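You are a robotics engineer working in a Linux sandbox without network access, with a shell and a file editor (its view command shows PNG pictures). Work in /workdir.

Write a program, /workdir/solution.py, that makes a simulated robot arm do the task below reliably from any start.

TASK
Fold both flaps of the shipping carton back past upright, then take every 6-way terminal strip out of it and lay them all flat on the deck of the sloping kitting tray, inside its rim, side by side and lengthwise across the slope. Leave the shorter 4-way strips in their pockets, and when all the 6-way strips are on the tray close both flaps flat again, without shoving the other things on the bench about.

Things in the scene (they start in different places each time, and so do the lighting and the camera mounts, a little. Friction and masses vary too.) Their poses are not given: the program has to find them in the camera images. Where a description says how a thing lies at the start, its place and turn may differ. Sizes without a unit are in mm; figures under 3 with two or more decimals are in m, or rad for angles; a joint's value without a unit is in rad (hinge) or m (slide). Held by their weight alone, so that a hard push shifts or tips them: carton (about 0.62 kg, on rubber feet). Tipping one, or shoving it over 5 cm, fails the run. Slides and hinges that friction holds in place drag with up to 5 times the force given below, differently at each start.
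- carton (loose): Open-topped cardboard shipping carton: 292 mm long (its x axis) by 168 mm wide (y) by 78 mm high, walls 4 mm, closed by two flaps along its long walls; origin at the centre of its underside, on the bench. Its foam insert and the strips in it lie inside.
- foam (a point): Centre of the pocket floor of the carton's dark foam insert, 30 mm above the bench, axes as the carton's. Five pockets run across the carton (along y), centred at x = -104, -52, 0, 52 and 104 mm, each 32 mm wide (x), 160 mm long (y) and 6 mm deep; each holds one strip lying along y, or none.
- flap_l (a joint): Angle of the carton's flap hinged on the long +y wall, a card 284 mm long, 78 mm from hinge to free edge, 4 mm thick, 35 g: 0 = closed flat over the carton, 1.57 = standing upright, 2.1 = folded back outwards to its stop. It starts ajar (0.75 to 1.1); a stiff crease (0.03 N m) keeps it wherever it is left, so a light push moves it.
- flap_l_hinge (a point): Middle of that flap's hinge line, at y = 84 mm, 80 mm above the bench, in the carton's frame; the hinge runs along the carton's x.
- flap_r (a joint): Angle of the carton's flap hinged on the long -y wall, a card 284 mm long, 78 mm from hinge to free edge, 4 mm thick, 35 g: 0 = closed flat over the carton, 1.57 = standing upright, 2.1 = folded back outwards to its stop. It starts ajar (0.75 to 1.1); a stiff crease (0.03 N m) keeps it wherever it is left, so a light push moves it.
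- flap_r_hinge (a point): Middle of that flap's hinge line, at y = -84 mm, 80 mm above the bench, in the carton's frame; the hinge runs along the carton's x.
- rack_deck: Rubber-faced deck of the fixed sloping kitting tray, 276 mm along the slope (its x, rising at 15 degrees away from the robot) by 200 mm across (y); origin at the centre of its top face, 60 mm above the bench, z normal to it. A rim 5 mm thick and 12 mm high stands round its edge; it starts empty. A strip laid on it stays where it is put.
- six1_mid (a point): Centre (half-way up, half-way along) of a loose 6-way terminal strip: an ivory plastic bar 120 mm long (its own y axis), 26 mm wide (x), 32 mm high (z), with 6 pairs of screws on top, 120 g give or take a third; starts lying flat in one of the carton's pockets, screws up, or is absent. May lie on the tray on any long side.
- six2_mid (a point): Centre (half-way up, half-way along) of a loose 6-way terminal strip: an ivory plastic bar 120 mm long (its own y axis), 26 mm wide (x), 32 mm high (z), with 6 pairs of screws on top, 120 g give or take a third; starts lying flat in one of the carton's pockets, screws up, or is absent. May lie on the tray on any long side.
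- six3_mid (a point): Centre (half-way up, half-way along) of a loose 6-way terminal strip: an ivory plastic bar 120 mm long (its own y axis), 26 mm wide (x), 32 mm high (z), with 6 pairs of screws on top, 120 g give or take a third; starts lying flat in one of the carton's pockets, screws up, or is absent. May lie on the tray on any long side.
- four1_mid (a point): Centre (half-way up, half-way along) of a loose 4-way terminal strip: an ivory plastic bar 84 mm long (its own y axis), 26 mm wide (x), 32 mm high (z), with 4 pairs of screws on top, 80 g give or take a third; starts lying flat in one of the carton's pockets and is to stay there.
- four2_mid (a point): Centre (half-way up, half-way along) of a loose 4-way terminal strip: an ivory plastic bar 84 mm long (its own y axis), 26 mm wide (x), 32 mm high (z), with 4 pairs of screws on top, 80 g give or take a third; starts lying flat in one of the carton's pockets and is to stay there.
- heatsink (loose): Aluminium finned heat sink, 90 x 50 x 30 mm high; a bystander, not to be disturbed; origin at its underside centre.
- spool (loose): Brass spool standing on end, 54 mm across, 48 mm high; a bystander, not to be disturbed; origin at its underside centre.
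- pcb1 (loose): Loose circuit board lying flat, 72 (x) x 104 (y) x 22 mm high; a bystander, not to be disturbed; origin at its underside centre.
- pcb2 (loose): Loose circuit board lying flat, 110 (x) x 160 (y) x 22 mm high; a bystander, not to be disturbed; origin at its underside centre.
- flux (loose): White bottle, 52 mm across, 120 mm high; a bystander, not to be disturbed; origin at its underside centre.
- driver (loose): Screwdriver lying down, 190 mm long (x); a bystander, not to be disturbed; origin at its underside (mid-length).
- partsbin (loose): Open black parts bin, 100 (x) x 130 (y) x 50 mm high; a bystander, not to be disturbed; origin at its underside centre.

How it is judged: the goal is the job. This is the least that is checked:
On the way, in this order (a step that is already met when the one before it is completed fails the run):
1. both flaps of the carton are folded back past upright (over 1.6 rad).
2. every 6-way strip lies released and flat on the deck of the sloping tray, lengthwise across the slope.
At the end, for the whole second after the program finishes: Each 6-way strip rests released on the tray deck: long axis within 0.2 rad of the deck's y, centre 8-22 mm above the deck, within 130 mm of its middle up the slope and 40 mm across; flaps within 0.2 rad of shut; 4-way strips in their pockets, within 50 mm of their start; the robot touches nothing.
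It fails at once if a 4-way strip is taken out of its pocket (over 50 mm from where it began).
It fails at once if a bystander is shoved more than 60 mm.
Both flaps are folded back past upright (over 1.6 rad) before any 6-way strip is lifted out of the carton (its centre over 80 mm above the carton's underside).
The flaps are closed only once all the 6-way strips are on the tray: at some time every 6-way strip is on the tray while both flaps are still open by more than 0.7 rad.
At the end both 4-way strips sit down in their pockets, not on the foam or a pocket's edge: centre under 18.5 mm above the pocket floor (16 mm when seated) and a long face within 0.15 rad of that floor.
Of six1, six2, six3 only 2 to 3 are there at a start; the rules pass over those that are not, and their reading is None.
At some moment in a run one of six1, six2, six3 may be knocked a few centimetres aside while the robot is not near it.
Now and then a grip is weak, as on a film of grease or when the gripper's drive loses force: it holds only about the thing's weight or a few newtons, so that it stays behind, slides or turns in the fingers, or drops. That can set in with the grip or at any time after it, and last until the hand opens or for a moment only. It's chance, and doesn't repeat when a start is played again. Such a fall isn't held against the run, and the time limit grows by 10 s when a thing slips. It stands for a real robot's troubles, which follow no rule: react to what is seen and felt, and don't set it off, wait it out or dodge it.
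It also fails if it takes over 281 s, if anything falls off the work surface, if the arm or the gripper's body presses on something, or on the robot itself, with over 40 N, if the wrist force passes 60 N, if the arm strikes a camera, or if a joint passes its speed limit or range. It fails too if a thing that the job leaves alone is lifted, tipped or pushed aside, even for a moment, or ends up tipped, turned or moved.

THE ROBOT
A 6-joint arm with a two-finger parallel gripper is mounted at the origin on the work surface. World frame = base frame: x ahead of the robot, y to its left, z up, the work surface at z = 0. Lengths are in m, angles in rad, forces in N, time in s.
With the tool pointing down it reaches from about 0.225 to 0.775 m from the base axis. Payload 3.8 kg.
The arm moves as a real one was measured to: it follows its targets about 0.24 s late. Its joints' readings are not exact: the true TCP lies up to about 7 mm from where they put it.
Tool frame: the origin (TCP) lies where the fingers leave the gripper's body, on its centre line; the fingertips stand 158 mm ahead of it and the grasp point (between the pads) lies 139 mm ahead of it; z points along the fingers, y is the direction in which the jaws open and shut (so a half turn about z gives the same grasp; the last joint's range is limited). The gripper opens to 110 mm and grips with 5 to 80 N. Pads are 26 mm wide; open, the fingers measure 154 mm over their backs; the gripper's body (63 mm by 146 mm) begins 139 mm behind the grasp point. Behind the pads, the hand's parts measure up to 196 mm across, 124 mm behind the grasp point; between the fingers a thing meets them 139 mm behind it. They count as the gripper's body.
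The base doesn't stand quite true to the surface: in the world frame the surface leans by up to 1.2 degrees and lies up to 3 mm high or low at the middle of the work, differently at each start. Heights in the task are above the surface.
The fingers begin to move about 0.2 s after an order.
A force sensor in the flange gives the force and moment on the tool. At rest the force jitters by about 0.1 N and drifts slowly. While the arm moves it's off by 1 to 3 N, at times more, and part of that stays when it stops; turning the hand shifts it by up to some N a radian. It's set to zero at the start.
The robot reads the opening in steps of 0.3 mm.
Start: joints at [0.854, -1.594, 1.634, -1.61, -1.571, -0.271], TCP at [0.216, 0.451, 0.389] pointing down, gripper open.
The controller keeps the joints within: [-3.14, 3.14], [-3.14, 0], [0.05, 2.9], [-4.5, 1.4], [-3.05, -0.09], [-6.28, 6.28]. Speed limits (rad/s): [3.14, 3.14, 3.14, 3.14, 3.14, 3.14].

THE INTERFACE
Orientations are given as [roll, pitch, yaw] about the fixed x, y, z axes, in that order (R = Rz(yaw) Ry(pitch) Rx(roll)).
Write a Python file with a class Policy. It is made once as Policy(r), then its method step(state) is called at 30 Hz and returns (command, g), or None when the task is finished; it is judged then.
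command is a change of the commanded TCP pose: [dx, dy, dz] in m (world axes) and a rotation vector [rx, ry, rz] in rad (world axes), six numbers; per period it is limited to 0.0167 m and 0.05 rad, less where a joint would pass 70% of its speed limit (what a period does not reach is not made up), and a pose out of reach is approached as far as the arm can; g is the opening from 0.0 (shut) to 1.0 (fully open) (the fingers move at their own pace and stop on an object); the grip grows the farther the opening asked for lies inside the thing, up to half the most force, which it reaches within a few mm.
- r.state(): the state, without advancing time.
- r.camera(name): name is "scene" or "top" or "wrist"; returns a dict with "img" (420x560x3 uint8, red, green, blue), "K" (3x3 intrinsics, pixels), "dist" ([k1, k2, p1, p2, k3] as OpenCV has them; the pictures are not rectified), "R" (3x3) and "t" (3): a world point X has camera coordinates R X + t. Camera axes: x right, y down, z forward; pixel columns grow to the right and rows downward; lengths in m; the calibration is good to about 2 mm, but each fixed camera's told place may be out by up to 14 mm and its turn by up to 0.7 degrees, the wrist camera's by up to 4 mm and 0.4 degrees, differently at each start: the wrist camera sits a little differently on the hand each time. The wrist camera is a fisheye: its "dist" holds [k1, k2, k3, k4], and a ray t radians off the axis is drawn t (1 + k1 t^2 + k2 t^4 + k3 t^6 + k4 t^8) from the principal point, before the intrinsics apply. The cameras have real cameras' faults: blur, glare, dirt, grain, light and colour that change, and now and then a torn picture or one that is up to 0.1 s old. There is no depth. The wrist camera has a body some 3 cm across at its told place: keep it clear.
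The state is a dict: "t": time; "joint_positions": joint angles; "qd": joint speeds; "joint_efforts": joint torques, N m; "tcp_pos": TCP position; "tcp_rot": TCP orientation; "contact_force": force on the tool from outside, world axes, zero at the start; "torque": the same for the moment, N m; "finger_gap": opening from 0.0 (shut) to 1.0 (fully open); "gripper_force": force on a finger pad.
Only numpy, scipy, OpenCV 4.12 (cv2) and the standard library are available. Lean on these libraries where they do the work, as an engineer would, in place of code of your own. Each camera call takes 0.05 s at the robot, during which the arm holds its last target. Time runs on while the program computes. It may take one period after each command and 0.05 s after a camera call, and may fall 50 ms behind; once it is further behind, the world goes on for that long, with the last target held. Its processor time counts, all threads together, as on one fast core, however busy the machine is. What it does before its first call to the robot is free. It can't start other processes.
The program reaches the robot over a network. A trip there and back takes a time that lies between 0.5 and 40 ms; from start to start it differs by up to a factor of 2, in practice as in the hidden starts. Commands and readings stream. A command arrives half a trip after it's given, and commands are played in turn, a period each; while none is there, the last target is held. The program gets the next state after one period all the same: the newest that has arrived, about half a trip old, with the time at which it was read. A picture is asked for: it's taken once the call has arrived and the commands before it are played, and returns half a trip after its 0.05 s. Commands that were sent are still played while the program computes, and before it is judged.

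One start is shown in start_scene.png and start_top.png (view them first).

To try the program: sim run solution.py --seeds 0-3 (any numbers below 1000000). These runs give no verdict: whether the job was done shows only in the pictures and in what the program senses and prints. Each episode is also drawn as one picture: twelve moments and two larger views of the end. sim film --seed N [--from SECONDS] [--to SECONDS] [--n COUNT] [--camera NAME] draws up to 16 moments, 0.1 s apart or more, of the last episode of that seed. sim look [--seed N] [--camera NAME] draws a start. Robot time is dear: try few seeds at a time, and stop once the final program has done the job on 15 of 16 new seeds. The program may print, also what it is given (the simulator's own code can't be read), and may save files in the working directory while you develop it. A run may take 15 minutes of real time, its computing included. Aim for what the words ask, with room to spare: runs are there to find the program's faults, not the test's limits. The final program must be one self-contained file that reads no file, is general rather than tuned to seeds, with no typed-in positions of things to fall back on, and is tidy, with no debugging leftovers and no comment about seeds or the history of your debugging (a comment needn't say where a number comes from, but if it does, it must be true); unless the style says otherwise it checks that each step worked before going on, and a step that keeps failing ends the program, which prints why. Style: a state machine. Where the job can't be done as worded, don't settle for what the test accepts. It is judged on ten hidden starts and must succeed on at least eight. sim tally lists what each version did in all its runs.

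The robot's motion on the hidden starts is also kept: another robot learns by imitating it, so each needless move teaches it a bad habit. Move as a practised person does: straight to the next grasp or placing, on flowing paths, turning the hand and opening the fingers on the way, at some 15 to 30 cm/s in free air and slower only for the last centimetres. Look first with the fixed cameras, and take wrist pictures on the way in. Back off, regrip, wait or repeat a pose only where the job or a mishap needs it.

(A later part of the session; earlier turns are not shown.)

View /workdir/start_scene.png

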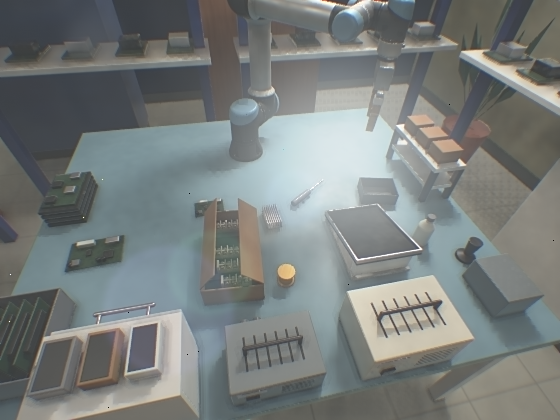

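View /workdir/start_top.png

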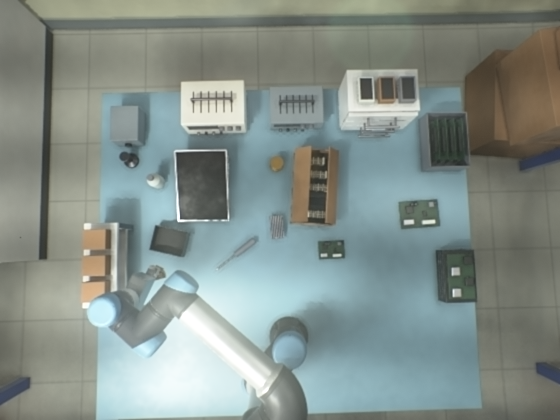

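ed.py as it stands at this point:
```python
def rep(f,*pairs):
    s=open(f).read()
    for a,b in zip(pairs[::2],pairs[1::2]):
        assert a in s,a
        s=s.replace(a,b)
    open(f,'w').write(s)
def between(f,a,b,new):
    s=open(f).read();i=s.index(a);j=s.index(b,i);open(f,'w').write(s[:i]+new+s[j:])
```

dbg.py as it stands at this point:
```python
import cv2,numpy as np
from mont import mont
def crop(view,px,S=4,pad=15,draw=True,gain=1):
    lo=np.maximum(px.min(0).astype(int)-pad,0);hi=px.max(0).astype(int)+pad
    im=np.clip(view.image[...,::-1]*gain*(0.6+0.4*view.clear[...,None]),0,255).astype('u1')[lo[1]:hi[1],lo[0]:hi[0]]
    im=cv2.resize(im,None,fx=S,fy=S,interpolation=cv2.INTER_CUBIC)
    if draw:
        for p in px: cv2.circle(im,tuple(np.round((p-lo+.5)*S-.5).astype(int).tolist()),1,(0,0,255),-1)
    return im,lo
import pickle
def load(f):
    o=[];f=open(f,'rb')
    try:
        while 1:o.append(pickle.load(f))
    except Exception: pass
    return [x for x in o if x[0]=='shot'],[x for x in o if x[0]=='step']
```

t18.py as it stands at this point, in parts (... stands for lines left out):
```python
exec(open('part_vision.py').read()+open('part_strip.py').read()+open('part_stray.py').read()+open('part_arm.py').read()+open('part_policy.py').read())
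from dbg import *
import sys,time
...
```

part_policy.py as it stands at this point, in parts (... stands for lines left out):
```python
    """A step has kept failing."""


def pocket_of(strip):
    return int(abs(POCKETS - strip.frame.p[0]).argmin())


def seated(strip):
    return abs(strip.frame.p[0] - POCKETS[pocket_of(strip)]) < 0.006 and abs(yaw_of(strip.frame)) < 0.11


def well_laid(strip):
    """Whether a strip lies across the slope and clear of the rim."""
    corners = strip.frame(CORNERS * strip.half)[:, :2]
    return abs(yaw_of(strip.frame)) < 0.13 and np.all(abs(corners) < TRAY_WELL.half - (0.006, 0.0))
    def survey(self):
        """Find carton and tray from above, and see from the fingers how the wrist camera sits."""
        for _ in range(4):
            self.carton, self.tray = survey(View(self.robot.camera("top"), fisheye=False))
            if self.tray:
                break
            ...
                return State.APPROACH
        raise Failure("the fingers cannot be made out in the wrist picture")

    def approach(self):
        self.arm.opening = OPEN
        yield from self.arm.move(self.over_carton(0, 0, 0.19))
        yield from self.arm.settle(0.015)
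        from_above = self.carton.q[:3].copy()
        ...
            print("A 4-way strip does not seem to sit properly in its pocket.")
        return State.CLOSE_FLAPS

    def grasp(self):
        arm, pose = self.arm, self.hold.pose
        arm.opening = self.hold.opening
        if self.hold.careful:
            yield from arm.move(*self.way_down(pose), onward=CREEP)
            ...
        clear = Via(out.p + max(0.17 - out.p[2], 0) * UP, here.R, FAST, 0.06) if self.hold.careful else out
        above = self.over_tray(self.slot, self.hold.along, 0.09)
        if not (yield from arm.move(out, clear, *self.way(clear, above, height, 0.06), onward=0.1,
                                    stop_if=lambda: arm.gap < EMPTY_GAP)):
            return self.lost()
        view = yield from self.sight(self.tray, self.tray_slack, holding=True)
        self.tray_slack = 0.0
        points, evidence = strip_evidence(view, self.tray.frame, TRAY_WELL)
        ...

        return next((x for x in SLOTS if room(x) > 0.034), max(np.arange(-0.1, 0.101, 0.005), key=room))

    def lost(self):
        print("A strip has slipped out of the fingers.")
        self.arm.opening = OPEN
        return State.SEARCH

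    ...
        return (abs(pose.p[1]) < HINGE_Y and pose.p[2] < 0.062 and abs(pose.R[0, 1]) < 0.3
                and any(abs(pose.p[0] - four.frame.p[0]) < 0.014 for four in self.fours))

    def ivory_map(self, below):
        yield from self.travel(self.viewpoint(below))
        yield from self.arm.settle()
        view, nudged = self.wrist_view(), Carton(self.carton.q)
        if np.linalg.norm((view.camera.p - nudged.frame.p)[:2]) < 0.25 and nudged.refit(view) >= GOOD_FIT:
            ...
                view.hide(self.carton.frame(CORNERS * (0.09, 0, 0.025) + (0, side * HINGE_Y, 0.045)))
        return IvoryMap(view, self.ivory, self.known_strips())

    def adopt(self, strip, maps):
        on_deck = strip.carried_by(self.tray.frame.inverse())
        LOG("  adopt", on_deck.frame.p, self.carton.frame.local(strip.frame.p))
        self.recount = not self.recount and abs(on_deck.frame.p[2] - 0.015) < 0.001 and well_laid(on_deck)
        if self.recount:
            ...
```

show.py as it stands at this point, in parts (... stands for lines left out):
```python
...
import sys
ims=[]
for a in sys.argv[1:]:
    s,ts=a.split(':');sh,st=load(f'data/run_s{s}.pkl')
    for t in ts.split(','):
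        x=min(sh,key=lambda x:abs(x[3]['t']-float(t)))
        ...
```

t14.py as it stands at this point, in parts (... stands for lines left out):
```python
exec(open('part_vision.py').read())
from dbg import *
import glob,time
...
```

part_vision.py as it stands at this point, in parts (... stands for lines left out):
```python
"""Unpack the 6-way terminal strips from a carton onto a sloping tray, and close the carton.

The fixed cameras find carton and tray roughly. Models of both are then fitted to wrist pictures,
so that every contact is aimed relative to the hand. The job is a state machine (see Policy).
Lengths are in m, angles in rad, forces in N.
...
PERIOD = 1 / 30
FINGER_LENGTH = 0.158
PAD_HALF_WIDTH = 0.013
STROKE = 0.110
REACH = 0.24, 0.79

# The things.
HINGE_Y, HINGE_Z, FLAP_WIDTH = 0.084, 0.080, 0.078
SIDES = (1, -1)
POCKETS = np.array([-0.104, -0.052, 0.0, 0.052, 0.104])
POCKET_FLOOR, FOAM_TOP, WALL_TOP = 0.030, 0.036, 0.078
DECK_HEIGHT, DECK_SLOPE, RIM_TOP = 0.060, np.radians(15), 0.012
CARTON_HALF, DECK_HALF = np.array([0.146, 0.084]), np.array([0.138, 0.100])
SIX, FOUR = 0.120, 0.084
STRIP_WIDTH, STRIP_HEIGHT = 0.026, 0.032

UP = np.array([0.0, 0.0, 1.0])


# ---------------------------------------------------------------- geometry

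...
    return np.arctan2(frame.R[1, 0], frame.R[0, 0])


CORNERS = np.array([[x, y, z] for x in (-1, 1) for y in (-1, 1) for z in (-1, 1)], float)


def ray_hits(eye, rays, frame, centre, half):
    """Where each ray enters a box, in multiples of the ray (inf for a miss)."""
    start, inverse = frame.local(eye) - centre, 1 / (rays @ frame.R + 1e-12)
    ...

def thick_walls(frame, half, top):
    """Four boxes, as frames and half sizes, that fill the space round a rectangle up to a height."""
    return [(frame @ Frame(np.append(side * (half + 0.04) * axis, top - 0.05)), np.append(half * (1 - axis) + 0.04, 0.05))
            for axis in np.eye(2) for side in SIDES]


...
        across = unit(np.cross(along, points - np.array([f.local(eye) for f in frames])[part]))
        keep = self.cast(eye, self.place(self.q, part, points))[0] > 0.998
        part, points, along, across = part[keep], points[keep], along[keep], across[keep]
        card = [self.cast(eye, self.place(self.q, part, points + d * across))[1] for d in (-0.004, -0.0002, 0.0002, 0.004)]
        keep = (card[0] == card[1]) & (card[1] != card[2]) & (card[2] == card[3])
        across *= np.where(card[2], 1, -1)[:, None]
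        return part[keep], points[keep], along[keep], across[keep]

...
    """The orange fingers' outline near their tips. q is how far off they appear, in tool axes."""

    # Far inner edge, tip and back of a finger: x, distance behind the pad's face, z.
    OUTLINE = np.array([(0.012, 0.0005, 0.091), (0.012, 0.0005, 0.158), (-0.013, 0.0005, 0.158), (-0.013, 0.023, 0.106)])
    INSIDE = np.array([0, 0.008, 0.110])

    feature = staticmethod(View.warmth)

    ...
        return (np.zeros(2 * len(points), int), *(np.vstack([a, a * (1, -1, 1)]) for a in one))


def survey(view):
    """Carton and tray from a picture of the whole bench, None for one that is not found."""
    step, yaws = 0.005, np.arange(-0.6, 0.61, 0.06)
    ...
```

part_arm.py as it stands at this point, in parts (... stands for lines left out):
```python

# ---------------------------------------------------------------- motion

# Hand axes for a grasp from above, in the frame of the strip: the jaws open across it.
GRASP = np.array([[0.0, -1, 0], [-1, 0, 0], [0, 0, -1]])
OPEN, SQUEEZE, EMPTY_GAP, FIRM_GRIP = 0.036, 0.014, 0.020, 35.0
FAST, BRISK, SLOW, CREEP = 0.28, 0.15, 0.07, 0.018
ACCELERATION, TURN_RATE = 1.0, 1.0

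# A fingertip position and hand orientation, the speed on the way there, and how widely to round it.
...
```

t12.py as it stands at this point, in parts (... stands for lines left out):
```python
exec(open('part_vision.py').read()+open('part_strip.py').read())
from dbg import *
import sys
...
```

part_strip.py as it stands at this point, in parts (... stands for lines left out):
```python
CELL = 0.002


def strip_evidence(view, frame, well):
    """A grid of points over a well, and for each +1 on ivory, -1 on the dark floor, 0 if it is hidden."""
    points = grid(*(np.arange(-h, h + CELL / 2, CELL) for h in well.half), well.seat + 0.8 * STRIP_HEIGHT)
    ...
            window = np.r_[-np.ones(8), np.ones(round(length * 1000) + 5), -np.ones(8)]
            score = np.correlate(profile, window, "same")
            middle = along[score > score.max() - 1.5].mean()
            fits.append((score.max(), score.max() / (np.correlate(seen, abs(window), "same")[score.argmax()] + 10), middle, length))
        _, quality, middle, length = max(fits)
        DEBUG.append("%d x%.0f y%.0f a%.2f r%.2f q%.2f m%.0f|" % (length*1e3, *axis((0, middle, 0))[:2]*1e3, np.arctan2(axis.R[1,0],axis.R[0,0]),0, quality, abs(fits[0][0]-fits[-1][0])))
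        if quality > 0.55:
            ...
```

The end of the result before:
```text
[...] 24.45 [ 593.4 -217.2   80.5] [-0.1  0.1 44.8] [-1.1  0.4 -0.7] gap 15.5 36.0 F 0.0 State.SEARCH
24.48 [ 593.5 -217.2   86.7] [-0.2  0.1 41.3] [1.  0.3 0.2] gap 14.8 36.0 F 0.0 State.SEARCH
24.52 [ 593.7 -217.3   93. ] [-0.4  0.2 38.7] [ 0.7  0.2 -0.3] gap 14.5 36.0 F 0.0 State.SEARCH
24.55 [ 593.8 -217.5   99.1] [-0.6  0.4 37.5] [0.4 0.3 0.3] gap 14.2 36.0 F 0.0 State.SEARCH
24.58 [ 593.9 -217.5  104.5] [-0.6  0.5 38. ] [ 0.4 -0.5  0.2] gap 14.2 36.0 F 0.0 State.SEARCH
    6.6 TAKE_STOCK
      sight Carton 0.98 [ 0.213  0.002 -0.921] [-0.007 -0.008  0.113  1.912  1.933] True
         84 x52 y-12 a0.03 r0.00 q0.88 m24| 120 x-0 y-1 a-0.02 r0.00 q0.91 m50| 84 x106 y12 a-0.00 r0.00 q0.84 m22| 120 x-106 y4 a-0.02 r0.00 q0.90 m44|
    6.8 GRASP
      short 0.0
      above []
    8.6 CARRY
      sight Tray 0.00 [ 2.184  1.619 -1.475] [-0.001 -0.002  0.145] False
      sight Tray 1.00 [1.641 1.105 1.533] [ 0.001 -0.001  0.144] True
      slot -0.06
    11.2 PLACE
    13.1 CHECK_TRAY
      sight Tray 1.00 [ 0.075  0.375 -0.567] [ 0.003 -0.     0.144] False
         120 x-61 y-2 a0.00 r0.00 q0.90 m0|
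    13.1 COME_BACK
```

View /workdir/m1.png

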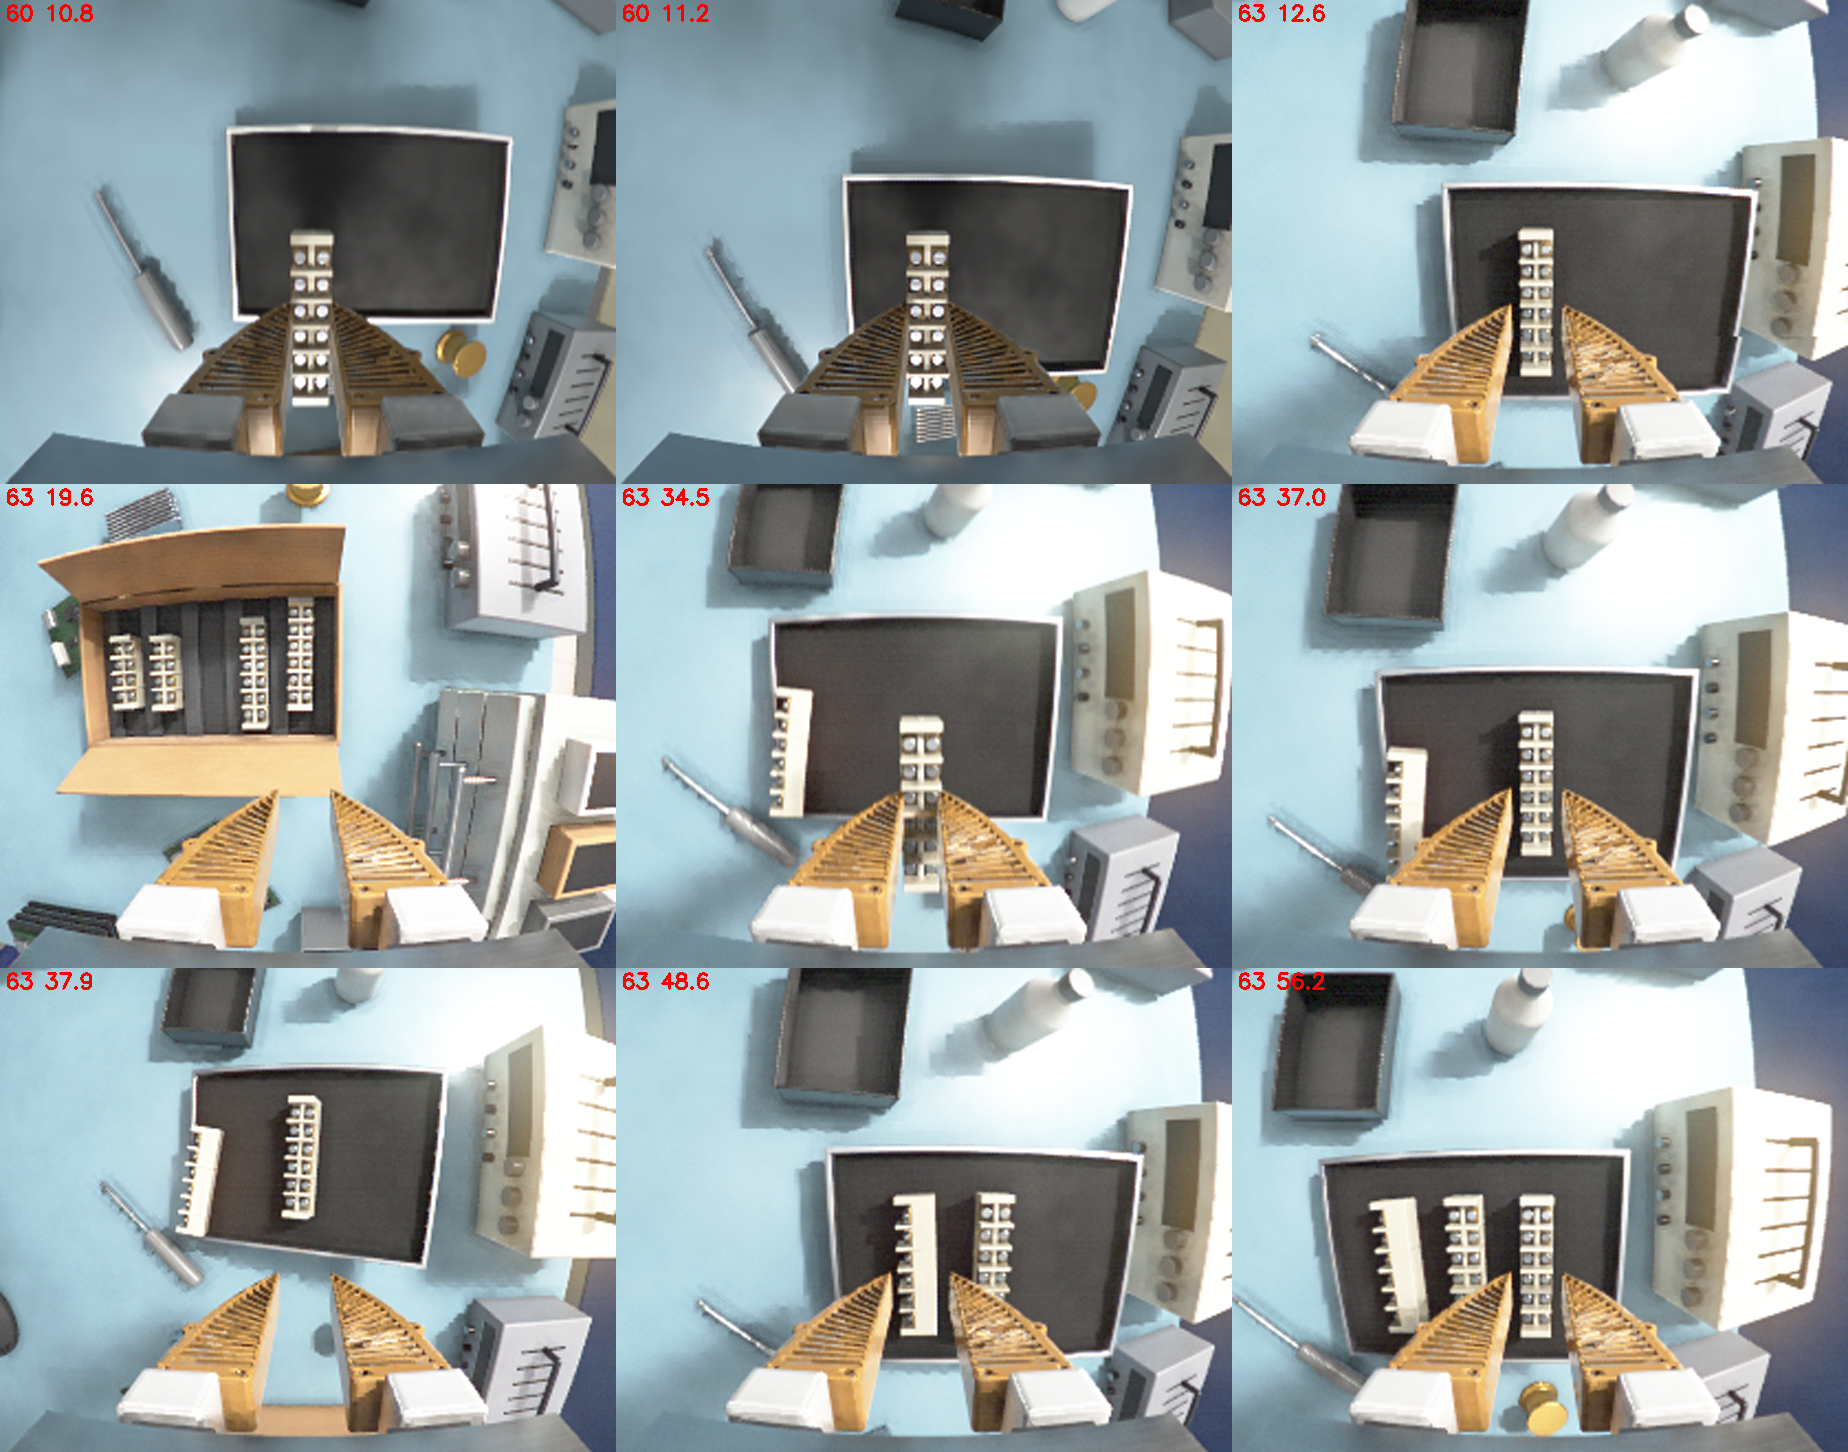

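```bash
cd /workdir && python3 - <<'E'
from ed import *
rep('part_policy.py',
"""                                    stop_if=lambda: arm.gap < EMPTY_GAP)):
            return self.lost()
""","""                                    stop_if=lambda: arm.gap < EMPTY_GAP)):
            return self.lost(left_in_pocket=not self.hold.careful and np.linalg.norm(arm.tip.p - here.p) < 0.03)
""",
"    def lost(self):","    def lost(self, left_in_pocket=False):",
"""        self.arm.opening = OPEN
        return State.SEARCH""","""        self.arm.opening = OPEN
        return State.TAKE_STOCK if left_in_pocket else State.SEARCH""")
E
cat > t19.py <<'E'
from dbg import *
import sys
from scipy.spatial.transform import Rotation
H=260;W=1800;out=[]
for s in sys.argv[1:]:
    sh,st=load(f'data/run_s{s}.pkl');st=[x for x in st if x[2] is not None]
    t=np.array([x[1]['t'] for x in st]);tip=np.array([x[1]['tcp_pos']+Rotation.from_euler('xyz',x[1]['tcp_rot']).as_matrix()[:,2]*.158 for x in st])
    v=np.linalg.norm(np.gradient(tip,t,axis=0),axis=1);im=np.full((H,W,3),255,'u1');X=(t/t[-1]*(W-1)).astype(int)
    for y in (.1,.2,.3): cv2.line(im,(0,int(H-y*700)),(W,int(H-y*700)),(220,220,220))
    for a,c in ((v,(0,0,255)),(tip[:,2],(255,0,0)),(np.array([x[1]['finger_gap']*.11 for x in st]),(0,150,0))): cv2.polylines(im,[np.c_[X,H-1-a*700].astype('i4')],False,c,1,cv2.LINE_AA)
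    for i in range(1,len(st)):
        if st[i][4]!=st[i-1][4]: cv2.putText(im,st[i][4][6:11],(X[i],15+12*(i%3)),0,.4,(0,0,0));cv2.line(im,(X[i],0),(X[i],H),(200,200,200))
    out.append(im)
cv2.imwrite('m1.png',np.vstack(out))
E
python3 t19.py 60 61 62
```

View /workdir/m1.png

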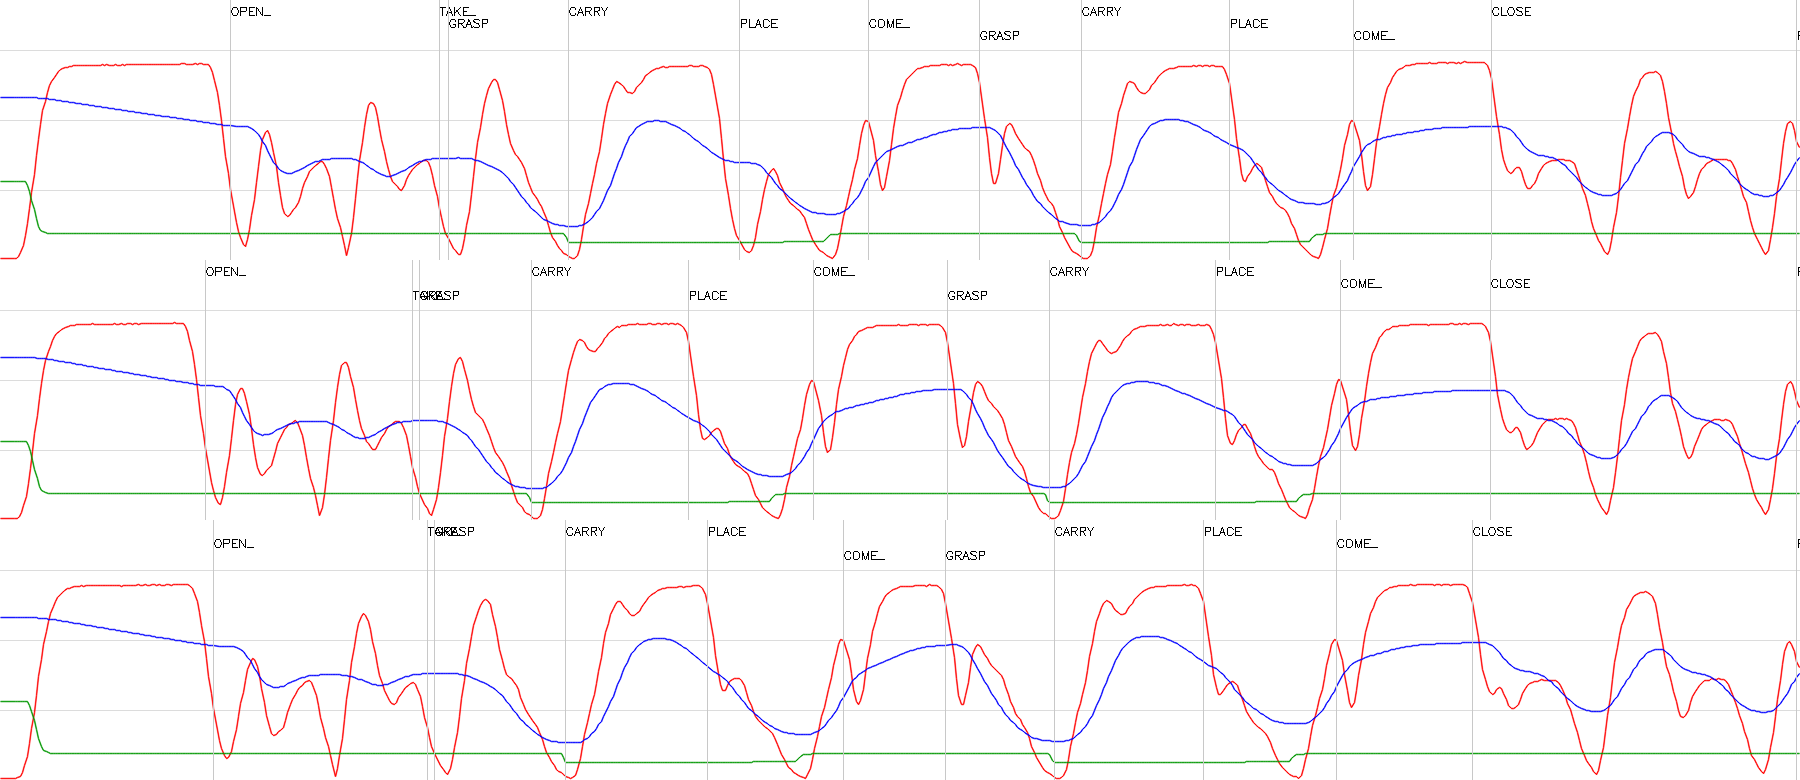

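```bash
cd /workdir && python3 - <<'E'
from ed import *
import re
# docstring
between('part_vision.py','The fixed cameras find','Lengths are in m',"""The top camera finds carton and tray roughly. Models of both are then fitted to wrist pictures,
so that every contact is aimed relative to the hand. The job is a state machine (see Policy).
""")
rep('part_vision.py',
"""STROKE = 0.110
REACH = 0.24, 0.79
""","""STROKE = 0.110
REACH = 0.24, 0.79                      # nearest and farthest that the hand is sent from the base axis
OPEN, SQUEEZE = 0.036, 0.014            # openings asked for: to pass round a strip, and to grip it
EMPTY_GAP, FIRM_GRIP = 0.020, 35.0      # a held strip keeps both the opening and the pad force above these

# Hand axes for a grasp from above, in the frame of the strip: the jaws open across it.
GRASP = np.array([[0.0, -1, 0], [-1, 0, 0], [0, 0, -1]])
""",
"""UP = np.array([0.0, 0.0, 1.0])
""","""UP = np.array([0.0, 0.0, 1.0])
CORNERS = np.array([[x, y, z] for x in (-1, 1) for y in (-1, 1) for z in (-1, 1)], float)
""",
"""CORNERS = np.array([[x, y, z] for x in (-1, 1) for y in (-1, 1) for z in (-1, 1)], float)


def ray_hits""","def ray_hits",
"""    return [(frame @ Frame(np.append(side * (half + 0.04) * axis, top - 0.05)), np.append(half * (1 - axis) + 0.04, 0.05))
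            for axis in np.eye(2) for side in SIDES]""",
"""    return [(frame @ Frame(np.append(side * (half + 0.04) * axis, top - 0.05)),
             np.append(half * (1 - axis) + 0.04, 0.05)) for axis in np.eye(2) for side in SIDES]""",
"""        card = [self.cast(eye, self.place(self.q, part, points + d * across))[1] for d in (-0.004, -0.0002, 0.0002, 0.004)]
""","""        card = [self.cast(eye, self.place(self.q, part, points + d * across))[1]
                for d in (-0.004, -0.0002, 0.0002, 0.004)]
""",
"""    OUTLINE = np.array([(0.012, 0.0005, 0.091), (0.012, 0.0005, 0.158), (-0.013, 0.0005, 0.158), (-0.013, 0.023, 0.106)])
""","""    OUTLINE = np.array([(0.012, 0.0005, 0.091), (0.012, 0.0005, 0.158),
                        (-0.013, 0.0005, 0.158), (-0.013, 0.023, 0.106)])
""",
"def survey(view):","def find_carton_and_tray(view):")
rep('part_policy.py',"= survey(View(","= find_carton_and_tray(View(")
between('part_arm.py',"# Hand axes for a grasp","FAST, BRISK","")
rep('part_arm.py',"FAST, BRISK, SLOW, CREEP = 0.28, 0.15, 0.07, 0.018\nACCELERATION, TURN_RATE = 1.0, 1.0",
"FAST, BRISK, SLOW, CREEP = 0.28, 0.15, 0.07, 0.018      # m/s\nACCELERATION, TURN_RATE = 1.0, 1.0                      # m/s^2 and rad/s")
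s=open('part_policy.py').read();i=s.index('def pocket_of');j=s.index('class Policy');helpers=s[i:j]
open('part_policy.py','w').write(s[:i]+s[j:])
helpers=helpers.replace("def pocket_of(strip):\n","def pocket_of(strip):\n    \"\"\"The number of the pocket nearest to a strip given in the carton's frame.\"\"\"\n").replace("def seated(strip):\n","def seated(strip):\n    \"\"\"Whether a strip in the carton is lined up with a pocket.\"\"\"\n").replace("Whether a strip lies across","Whether a strip on the tray lies across")
rep('part_strip.py',"def strip_evidence",helpers+"def strip_evidence",
"""            fits.append((score.max(), score.max() / (np.correlate(seen, abs(window), "same")[score.argmax()] + 10), middle, length))
""","""            in_view = np.correlate(seen, abs(window), "same")[score.argmax()]
            fits.append((score.max(), score.max() / (in_view + 10), middle, length))
""")
between('part_strip.py',"""    DEBUG.append(("still\"""","DEBUG=[]","""    body, tips = mean((x < -0.003) & (y < -0.003), -1), mean((x < -0.003) & (abs(y + 0.008) < 0.005), -1)
    beyond, beside = mean((x < 0) & (abs(y - 0.012) < 0.004), -1), mean((abs(x - 0.011) < 0.003) & (y < 0), 1)
    DEBUG.append(("still", body, tips, beyond, beside))
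    return body > 0.3 and tips > -0.3 and beyond < -0.2 and beside < -0.4
""")
rep('part_stray.py',
"""        share = cv2.morphologyEx(share * view.clear, cv2.MORPH_CLOSE, cv2.getStructuringElement(cv2.MORPH_ELLIPSE, (5, 5)))
""","""        disc = cv2.getStructuringElement(cv2.MORPH_ELLIPSE, (5, 5))
        share = cv2.morphologyEx(share * view.clear, cv2.MORPH_CLOSE, disc)
""",
"# A fingertip pose and opening. The tips are `along` the strip from its centre and `depth` below it.",
"""# ---------------------------------------------------------------- grasps

# A fingertip pose and opening. The tips are `along` the strip from its centre and `depth` below it.
# A careful grasp is of a strip whose pose is less sure, so that the hand feels its way down.""",
"""        return frame(np.stack(np.broadcast_arrays(shift + x * np.cos(roll) + z * np.sin(roll), along * np.cos(left_over) + y,
                                                  along * np.sin(left_over) - depth + z * np.cos(roll) - x * np.sin(roll)), -1))
""","""        place = (shift + x * np.cos(roll) + z * np.sin(roll),
                 along * np.cos(left_over) + y,
                 along * np.sin(left_over) - depth + z * np.cos(roll) - x * np.sin(roll))
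        return frame(np.stack(np.broadcast_arrays(*place), -1))
""",
"""        spots = in_world(side[:16] * (opening / 2 + 0.6 * out[:16] + 0.002), lengthwise[:16] * np.tile([1, 1, 0.3, 0.3], 4)[:, None],
                         depth + 0.006, *choice)
""","""        spots = in_world(side[:16] * (opening / 2 + 0.6 * out[:16] + 0.002),
                         lengthwise[:16] * np.tile([1, 1, 0.3, 0.3], 4)[:, None], depth + 0.006, *choice)
""",
"""        return (((0.006 - clearance).clip(0) / 0.003) ** 2 + ((0.008 - play).clip(0) / 0.003) ** 2 + crowding + 4 * again
                + (along / 0.03) ** 2 + 80 * abs(shift) - 250 * depth + 4 * abs(roll) + 20 * opening + 20)
""","""        tightness = ((0.006 - clearance).clip(0) / 0.003) ** 2 + ((0.008 - play).clip(0) / 0.003) ** 2
        awkwardness = (along / 0.03) ** 2 + 80 * abs(shift) - 250 * depth + 4 * abs(roll) + 20 * opening
        return 20 + tightness + awkwardness + crowding + 4 * again
""")
rep('part_policy.py',
"""        if (yield from arm.move(self.over_tray(self.slot, hold.along, height + 0.05),
                                self.over_tray(self.slot, hold.along, height + (0.04 if careful else 0.028), BRISK),
""","""        def over_slot(z, *pace):
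            return self.over_tray(self.slot, hold.along, z, *pace)

        if (yield from arm.move(over_slot(height + 0.05), over_slot(height + (0.04 if careful else 0.028), BRISK),
""",
"arm.move(self.over_tray(self.slot, hold.along, height, SLOW / 2 if careful else SLOW), stop_if=trouble)","arm.move(over_slot(height, SLOW / 2 if careful else SLOW), stop_if=trouble)",
"""arm.move(self.over_tray(self.slot, hold.along, height + 0.03, BRISK),
                            self.over_tray(self.slot, hold.along, 0.11), onward=0.1)""","arm.move(over_slot(height + 0.03, BRISK), over_slot(0.11), onward=0.1)",
"""            return State.CLOSE_FLAPS if not sixes and len(fours) == 2 and all(map(seated, fours)) else State.TAKE_STOCK
""","""            in_order = not sixes and len(fours) == 2 and all(map(seated, fours))
            return State.CLOSE_FLAPS if in_order else State.TAKE_STOCK
""",
"""                    vias = [self.over_carton(0, -side * 0.03, 0.12), self.over_carton(0, side * 0.06, OVER_FLAPS), vias[-1]]
""","""                    vias[:-1] = [self.over_carton(0, -side * 0.03, 0.12), self.over_carton(0, side * 0.06, OVER_FLAPS)]
""",
"    def approach(self):\n","    def approach(self):\n        \"\"\"Bring the hand over the carton and measure it from close by.\"\"\"\n",
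"    def grasp(self):\n","    def grasp(self):\n        \"\"\"Come down round the strip, stopping if the fingers meet anything, and close on it firmly.\"\"\"\n",
"    def lost(self, left_in_pocket=False):\n","    def lost(self, left_in_pocket=False):\n        \"\"\"The state that follows a slip.\"\"\"\n",
"    def ivory_map(self, below):\n","    def ivory_map(self, below):\n        \"\"\"Look down on a point for ivory that no known strip accounts for.\"\"\"\n",
"    def adopt(self, strip, maps):\n","    def adopt(self, strip, maps):\n        \"\"\"Plan the grasp of a stray strip, unless it seems to lie well on the tray after all.\"\"\"\n",
)
E
sed -i 's/=survey(/=find_carton_and_tray(/;s/= survey(/= find_carton_and_tray(/' t1[3-8].py
cat > build.py <<'E'
import re
s=''.join(open(f'part_{p}.py').read() for p in 'vision strip stray arm policy'.split())
s=s[:s.index('def LOG')].rstrip()+'\n'
s=''.join(l for l in s.splitlines(True) if not re.match(r'\s*(DEBUG|LOG\()',l))
open('solution.py','w').write(s)
for i,l in enumerate(s.splitlines(),1):
    if len(l)>120: print(i,len(l),l)
E
python3 build.py; python3 -m pyflakes solution.py 2>&1 | head; grep -n "DEBUG\|LOG\|seed" solution.py; sed -n '/^# -* strips$/,$p' solution.py | sed -n '1,60p'; sed -n '/^# -* the job/,$p' solution.py | head -330
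```

```text
# ---------------------------------------------------------------- strips

class Strip:
    """The frame is at the strip's centre, with y along it."""

    def __init__(self, frame, length):
        self.frame, self.length = frame, length
        self.half = np.array([STRIP_WIDTH, length, STRIP_HEIGHT]) / 2

    def carried_by(self, parent):
        return Strip(parent @ self.frame, self.length)


# A walled dark floor: half sizes inside the walls, and the heights of floor, strip seat and wall top.
Well = namedtuple("Well", "half floor seat top")
CARTON_WELL = Well(CARTON_HALF - 0.004, FOAM_TOP, POCKET_FLOOR, WALL_TOP)
TRAY_WELL = Well(DECK_HALF - 0.005, 0.0, 0.0, RIM_TOP)
CELL = 0.002


def pocket_of(strip):
    """The number of the pocket nearest to a strip given in the carton's frame."""
    return int(abs(POCKETS - strip.frame.p[0]).argmin())


def seated(strip):
    """Whether a strip in the carton is lined up with a pocket."""
    return abs(strip.frame.p[0] - POCKETS[pocket_of(strip)]) < 0.006 and abs(yaw_of(strip.frame)) < 0.11


def well_laid(strip):
    """Whether a strip on the tray lies across the slope and clear of the rim."""
    corners = strip.frame(CORNERS * strip.half)[:, :2]
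    return abs(yaw_of(strip.frame)) < 0.13 and np.all(abs(corners) < TRAY_WELL.half - (0.006, 0.0))


def strip_evidence(view, frame, well):
    """A grid of points over a well, and for each +1 on ivory, -1 on the dark floor, 0 if it is hidden."""
    points = grid(*(np.arange(-h, h + CELL / 2, CELL) for h in well.half), well.seat + 0.8 * STRIP_HEIGHT)
    pixels, eye = view.project(frame(points)), frame.local(view.camera.p)
    known = sample(view.clear, pixels) > 0.99
    for z in well.floor, well.top:
        crossing = eye + (points - eye) * (z - eye[2]) / (points[0, 0, 2] - eye[2])
        known &= np.all(abs(crossing[..., :2]) < well.half - 0.004, -1)
    if known.mean() < 0.3:
        return points, np.zeros(known.shape, np.float32)
    plan, span = sample(view.image, pixels), np.ones((3, 9))

    # Ivory is brighter and warmer than the floor beside it...
    bright = cv2.GaussianBlur(plan @ np.float32([0.6, 0.4, -0.65]), (0, 0), 0.8)
    bright -= cv2.morphologyEx(np.where(known, bright, 255), cv2.MORPH_OPEN, np.ones((31, 9)))
    bright = cv2.morphologyEx(np.where(known, bright, 0), cv2.MORPH_CLOSE, span)
    share = ramp(bright / max(np.percentile(bright[known], 96), 20), 0.13, 0.53)

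    # ...and where haze or shade dims it, its ribs still show.
    grey = cv2.blur(plan.mean(2), (1, 5))
    ribs = cv2.morphologyEx(np.where(known, grey, 255), cv2.MORPH_TOPHAT, span[:1])
    ribs = cv2.erode(cv2.morphologyEx(np.where(known, ribs, 0), cv2.MORPH_CLOSE, np.ones((1, 13))), span[:, :1])
    noise, level = np.percentile(ribs[known], (30, 94))
    share = np.maximum(share, ramp((ribs - 2 * noise) / max(level, 40), 0.1, 0.3))
# ---------------------------------------------------------------- the job

FOLDED_BACK, SHUT = 1.72, 0.14      # flap angles that count as done
OVER_FLAPS, CARRY_HEIGHT, SEARCH_HEIGHT = 0.182, 0.195, 0.21    # fingertip heights
SLOTS = -0.06, 0.0, 0.06            # places up the slope of the deck
MOST_VISITS, TIME_LIMIT = 12, 270.0


class State(Enum):
    SURVEY = auto()
    APPROACH = auto()
    OPEN_FLAPS = auto()
    TAKE_STOCK = auto()
    GRASP = auto()
    CARRY = auto()
    PLACE = auto()
    CHECK_TRAY = auto()
    COME_BACK = auto()
    SEARCH = auto()
    CLOSE_FLAPS = auto()
    FINAL_CHECK = auto()
    DONE = auto()


class Failure(Exception):
    """A step has kept failing."""


class Policy:
    """Each state is the generator method of the same name: it yields commands and returns the next state."""

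    def __init__(self, r):
        self.robot, self.arm = r, None
        self.state, self.commands = State.SURVEY, self.run()
        self.carton = self.tray = None
        self.camera_to_tool = self.mount_error = self.ivory = None
        self.total = 0                      # how many 6-way strips there are
        self.fours, self.waiting = [], []   # strips seated in the carton, in its frame
        self.laid = []                      # strips laid on the tray, in the deck's frame
        self.in_the_way = []                # where strips have lately been seen there
        self.hold = self.slot = None        # the present grasp and the place it is bound for
        self.failed_grasps = []
        self.tray_slack = 0.0075            # how far the tray may be from where it is thought to be
        self.recount = False                # a stray strip seemed well laid, so the tray was counted again
        self.closed = False

    def step(self, state):
        if self.arm is None:
            self.arm = Arm(state)
        self.arm.sense(state)
        return next(self.commands, None)

    def run(self):
        visits = Counter()
        try:
            while self.state is not State.DONE:
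                visits[self.state] += 1
                if visits[self.state] > MOST_VISITS or self.arm.time > TIME_LIMIT:
                    raise Failure("it has been tried too often or for too long")
                self.state = yield from getattr(self, self.state.name.lower())()
            print(f"Done: {len(self.laid)} six-way strips lie on the tray and the carton is closed.")
        except Failure as why:
            print(f"Stopped in {self.state.name}: {why}.")

    # ---- looking

    def wrist_view(self, holding=False):
        view = View(self.robot.camera("wrist"), fisheye=True)
        tool = view.camera @ self.camera_to_tool
        view.camera.p -= tool.R @ self.mount_error
        view.hide_hand(tool, self.arm.gap)
        if holding:
            centre = self.hold.along, 0, FINGER_LENGTH - self.hold.depth
            view.hide(tool(CORNERS * (0.068, self.arm.gap / 2 + 0.005, 0.018) + centre))
        return view

    def sight(self, model, slack=0.0, holding=False):
        """Fit a model to a wrist picture and return the view, lined up with the model.

        A picture taken on the move may be old: it only adjusts a pose that is known already,
        and if it is at odds with that pose it is taken again at rest.
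        """
        for attempt in range(4):
            resting, before = self.arm.lag() < 0.005, model.q.copy()
            view = self.wrist_view(holding)
            share = model.refit(view) if attempt else model.fit(view, search=2 * slack)
            expected = np.linalg.norm(model.q[:3] - before[:3]) < slack + 0.006
            if (expected or attempt) if share >= GOOD_FIT else (expected and attempt and share > 0.2):
                if not (resting or slack):
                    camera = model.frame.inverse() @ view.camera
                    model.q[:6] += 0.6 * (before - model.q)[:6]
                    view.camera = model.frame @ camera
                return view
            model.q = before
            yield from self.arm.settle()
        raise Failure(f"the {type(model).__name__.lower()} cannot be made out")

    def tray_from_above(self):
        """The strips that the top camera shows on the tray: none if the arm hides it."""
        view, tray = View(self.robot.camera("top"), fisheye=False), Tray(self.tray.q)
        return flat_strips(view, tray.frame, TRAY_WELL, (SIX,)) if tray.refit(view) > GOOD_FIT else []

    def read_carton(self, view):
        """The 4-way and the 6-way strips in view. A pocket that began with a 4-way strip keeps it."""
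        strips = flat_strips(view, self.carton.frame, CARTON_WELL, (SIX, FOUR))
        homes = {pocket_of(strip) for strip in self.fours}
        short = [s for s in strips if (pocket_of(s) in homes if homes else s.length == FOUR)]
        return short, sorted((s for s in strips if s not in short), key=lambda s: s.frame.p[0])

    def known_strips(self):
        return ([strip.carried_by(self.carton.frame) for strip in self.fours + self.waiting]
                + [strip.carried_by(self.tray.frame) for strip in self.laid])

    def bench_height(self, point):
        weights = [1 / (np.linalg.norm(point[:2] - m.q[:2]) + 0.01) for m in (self.carton, self.tray)]
        return np.average([self.carton.q[2], self.tray.q[2]], weights=weights)

    def rest_on_support(self, strip):
        """Lay a measured strip exactly on the deck, foam or bench, if that is where it seems to lie."""
        supports = ((self.tray.frame, DECK_HALF, 0.015), (self.carton.frame, CARTON_WELL.half, 0.049),
                    (Frame(self.bench_height(strip.frame.p) * UP), np.full(2, np.inf), 0.015))
        for frame, half, height in supports:
            pose = frame.inverse() @ strip.frame
            ends = pose([(0, -SIX / 2, 0), (0, SIX / 2, 0)])
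            if np.all(abs(ends[:, :2]) < half) and -0.016 < pose.p[2] - height < 0.013 and abs(pose.R[2, 1]) < 0.2:
                return Strip(frame @ Frame((*pose.p[:2], height), turn(z=np.arctan2(-pose.R[0, 1], pose.R[1, 1]))), SIX)
        return strip

    # ---- ways

    def over_carton(self, x, y, z, *pace):
        return Via(self.carton.frame((x, y, z)), self.carton.frame.R @ GRASP, *pace)

    def over_tray(self, x, y, z, *pace):
        return Via(self.tray.frame((x, y, z)), self.tray.frame.R @ GRASP, *pace)

    def viewpoint(self, below):
        """The pose, within reach, that puts the wrist camera over a point."""
        place = np.asarray(below)[:2] + self.carton.frame.R[:2, :2] @ (0, -0.095)
        place = unit(place) * np.clip(np.linalg.norm(place), REACH[0] + 0.04, REACH[1] - 0.03)
        return Via(np.append(place, SEARCH_HEIGHT), self.carton.frame.R @ GRASP)

    def way(self, start, end, height, margin):
        """Vias to `end` from a start (either may be in the carton) that pass the flaps at the given height."""
        shares = np.linspace(0, 1, 41)
        line = self.carton.frame.local(start.p + shares[:, None] * (end.p - start.p))
        near = np.flatnonzero(np.all(abs(line[:, :2]) < np.add((0.146, 0.125), margin), 1))
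        rotations = Slerp((0, 1), Rotation.from_matrix([start.R, end.R]))
        return [Via(self.carton.frame((*line[i, :2], height)), rotations(shares[i]).as_matrix(), FAST, 0.06)
                for i in near[[0, -1][:len(near)]] if line[i, 2] < height - 0.003] + [end]

    def travel(self, end, onward=0.0):
        """Take the empty hand somewhere, first lifting it clear of whatever it is among."""
        here = self.arm.target
        clear = Via(here.p + max(0.14 - here.p[2], 0) * UP, here.R)
        yield from self.arm.move(clear, *self.way(clear, end, OVER_FLAPS, 0.025), onward=onward)

    def way_down(self, pose):
        """Vias to just above a stray strip. Beside the carton they go round the overhanging flap and push it aside."""
        x, y, z = self.carton.frame.local(pose.p)
        high = max(pose.p[2] + 0.09, OVER_FLAPS)
        heights = [(pose.p, high)]
        if abs(x) < 0.19 and HINGE_Y < abs(y) < 0.175:
            beyond = self.carton.frame((x, np.sign(y) * 0.175, z))
            heights = [(beyond, high), (beyond, 0.125), (pose.p, 0.115)]
        return ([Via(np.append(p[:2], h), pose.R, BRISK if i else FAST, 0.02) for i, (p, h) in enumerate(heights)]
                + [Via(pose.p + 0.07 * UP, pose.R, BRISK), Via(pose.p + 0.04 * UP, pose.R, SLOW)])

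    # ---- states

    def survey(self):
        """Find carton and tray from above, and see from the fingers how the wrist camera sits."""
        for _ in range(4):
            self.carton, self.tray = find_carton_and_tray(View(self.robot.camera("top"), fisheye=False))
            if self.tray:
                break
            yield self.arm.command(self.arm.target)
        else:
            raise Failure("the carton and the tray cannot both be found")
        for _ in range(3):
            view, fingers = View(self.robot.camera("wrist"), fisheye=True), Fingers(self.arm.tool, self.arm.gap)
            self.camera_to_tool = view.camera.inverse() @ self.arm.tool
            if fingers.fit(view, reaches=(4, 2)) > GOOD_FIT:
                self.mount_error = fingers.q
                return State.APPROACH
        raise Failure("the fingers cannot be made out in the wrist picture")

    def approach(self):
        """Bring the hand over the carton and measure it from close by."""
        self.arm.opening = OPEN
        yield from self.arm.move(self.over_carton(0, 0, 0.19))
        yield from self.arm.settle(0.015)
        from_above = self.carton.q[:3].copy()
        yield from self.sight(self.carton, slack=0.0225)
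        self.tray.q[:2] += self.carton.q[:2] - from_above[:2]
        self.tray.q[2] = self.carton.q[2]
        return State.OPEN_FLAPS

    def open_flaps(self):
        """Dip between the flaps and sweep each one back, rising with its edge so as not to rub on it."""
        for side in SIDES:
            if self.carton.flap(side) > FOLDED_BACK:
                continue
            angles = np.linspace(min(self.carton.flap(side), 1.4), np.pi / 2, 4)
            ys = HINGE_Y - FLAP_WIDTH * np.cos(angles) - PAD_HALF_WIDTH - 0.002
            zs = HINGE_Z + FLAP_WIDTH * np.sin(angles) - (0.026, 0.021, 0.020, 0.020)
            entry = side * (ys[0] - 0.012)
            vias = [self.over_carton(0, entry, zs[0] - 0.004, FAST, 0.015)]
            vias += [self.over_carton(0, side * y, z, v, 0.01) for y, z, v in zip(ys, zs, (0.1, 0.1, BRISK, BRISK))]
            if self.carton.frame.local(self.arm.target.p)[2] > 0.17:
                vias.insert(0, self.over_carton(0, entry, 0.17))
            if not (yield from self.arm.move(*vias, self.over_carton(0, side * 0.095, zs[-1], BRISK),
                                             stop_if=self.arm.pushed(28))):
                yield from self.arm.recoil()
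                yield from self.arm.move(Via(self.arm.target.p + 0.05 * UP, self.arm.target.R))
                return State.APPROACH
            yield from self.arm.settle(0.012)
            self.carton.expect_flap(side, 1.9)
        return State.TAKE_STOCK

    def take_stock(self):
        """With the camera over the carton, check the flaps and see which strips lie where."""
        for x in 0.0, 0.0, -0.04, 0.04:
            if x or abs(self.carton.frame.local(self.arm.target.p)[1] + 0.08) > 0.03:
                yield from self.travel(self.over_carton(x, -0.07, OVER_FLAPS))
            yield from self.arm.settle(0.0049)
            view = yield from self.sight(self.carton)
            if min(self.carton.q[6:]) < FOLDED_BACK:
                return State.OPEN_FLAPS
            fours, sixes = self.read_carton(view)
            if self.total or (len(fours) == 2 and len(sixes) >= 2):
                break
        if not self.total:
            if len(fours) != 2:
                raise Failure("the 4-way strips cannot be told from the 6-way strips")
            self.fours, self.total = fours, max(len(sixes), 2)
            self.ivory = learn_ivory(view, [strip.carried_by(self.carton.frame) for strip in fours + sixes])
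        self.waiting = [strip for strip in sixes if seated(strip)]
        self.total = min(max(self.total, len(sixes) + len(self.laid)), 3)
        if len(self.waiting) + len(self.laid) < self.total:
            return State.SEARCH
        if self.waiting:
            self.hold = pocket_grasp(self.carton, self.waiting.pop(0))
            return State.GRASP
        if len(fours) < 2 or not all(map(seated, fours)):
            print("A 4-way strip does not seem to sit properly in its pocket.")
        return State.CLOSE_FLAPS

    def grasp(self):
        """Come down round the strip, stopping if the fingers meet anything, and close on it firmly."""
        arm, pose = self.arm, self.hold.pose
        arm.opening = self.hold.opening
        if self.hold.careful:
            yield from arm.move(*self.way_down(pose), onward=CREEP)
            last, blocked = [Via(pose.p, pose.R, CREEP)], arm.pushed(9)
        else:
            last = [Via(pose(-0.07 * UP), pose.R), Via(pose(-0.02 * UP), pose.R, BRISK), Via(pose.p, pose.R, SLOW)]
            blocked = arm.pushed(12)
        yield from arm.move(*last, stop_if=blocked)
        yield from arm.wait(lambda: blocked() or arm.lag() < 0.006, 1.0)
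        if blocked():
            yield from arm.recoil()
        short_by = np.linalg.norm(arm.target.p - pose.p)
        for _ in range(3 if short_by < 0.012 else 0):
            arm.opening = SQUEEZE
            yield arm.command(arm.target)
            # While the fingers close, see whether anything on the tray has been knocked.
            self.in_the_way = self.laid + self.tray_from_above() if self.laid else []
            if (yield from arm.wait(lambda: arm.grip > FIRM_GRIP, 0.7)) and arm.gap > EMPTY_GAP:
                self.hold = self.hold._replace(depth=self.hold.depth - short_by)
                return State.CARRY
            missed, arm.opening = arm.gap < EMPTY_GAP, self.hold.opening
            yield from arm.wait(lambda: arm.gap > arm.opening - 0.003, 0.7)
            if missed:
                break
        self.failed_grasps.append(pose.p)
        return State.SEARCH

    def carry(self):
        """Lift the strip and take it to just above the tray, where a picture settles its place."""
        arm, here = self.arm, self.arm.target
        self.slot = self.free_slot(np.empty(0))
        out = Via(here.p + 0.03 * UP, here.R, BRISK)
        height = CARRY_HEIGHT + 0.02 * self.hold.careful
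        clear = Via(out.p + max(0.17 - out.p[2], 0) * UP, here.R, FAST, 0.06) if self.hold.careful else out
        above = self.over_tray(self.slot, self.hold.along, 0.09)
        if not (yield from arm.move(out, clear, *self.way(clear, above, height, 0.06), onward=0.1,
                                    stop_if=lambda: arm.gap < EMPTY_GAP)):
            return self.lost(left_in_pocket=not self.hold.careful and np.linalg.norm(arm.tip.p - here.p) < 0.03)
        view = yield from self.sight(self.tray, self.tray_slack, holding=True)
        self.tray_slack = 0.0
        points, evidence = strip_evidence(view, self.tray.frame, TRAY_WELL)
        taken = cv2.morphologyEx(evidence, cv2.MORPH_OPEN, np.ones((7, 9))) > 0.8
        self.slot = self.free_slot(points[taken & (abs(points[..., 1]) < 0.075), 0])
        return State.PLACE

    def free_slot(self, taken):
        """The lowest of the usual places on the deck that is free, or else the one with most room."""
        taken = np.concatenate([taken, [np.inf]] + [s.frame(CORNERS * s.half)[:, 0] for s in self.in_the_way])

        def room(x):
            return abs(taken - x).min()

        return next((x for x in SLOTS if room(x) > 0.034), max(np.arange(-0.1, 0.101, 0.005), key=room))

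    def lost(self, left_in_pocket=False):
        """The state that follows a slip."""
        print("A strip has slipped out of the fingers.")
        self.arm.opening = OPEN
        return State.TAKE_STOCK if left_in_pocket else State.SEARCH

    def place(self):
        """Set the strip down with a light grip, so that it gives way in the fingers if it lands early."""
        arm, hold = self.arm, self.hold
        if arm.gap < EMPTY_GAP:
            return self.lost()
        height = max(STRIP_HEIGHT / 2 - 0.002 * hold.careful - hold.depth, 0.006)
        pressed, careful = arm.pushed(14), hold.careful

        def trouble():
            return arm.grip < 1 or pressed()

        def over_slot(z, *pace):
            return self.over_tray(self.slot, hold.along, z, *pace)

        if (yield from arm.move(over_slot(height + 0.05), over_slot(height + (0.04 if careful else 0.028), BRISK),
                                onward=SLOW if careful else BRISK, stop_if=trouble)):
            width = STRIP_WIDTH if arm.held_width < STRIP_WIDTH + 0.0005 else STRIP_HEIGHT
            arm.opening = max(width, arm.held_width + 0.0023) - 0.0013
            yield from arm.move(over_slot(height, SLOW / 2 if careful else SLOW), stop_if=trouble)
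```

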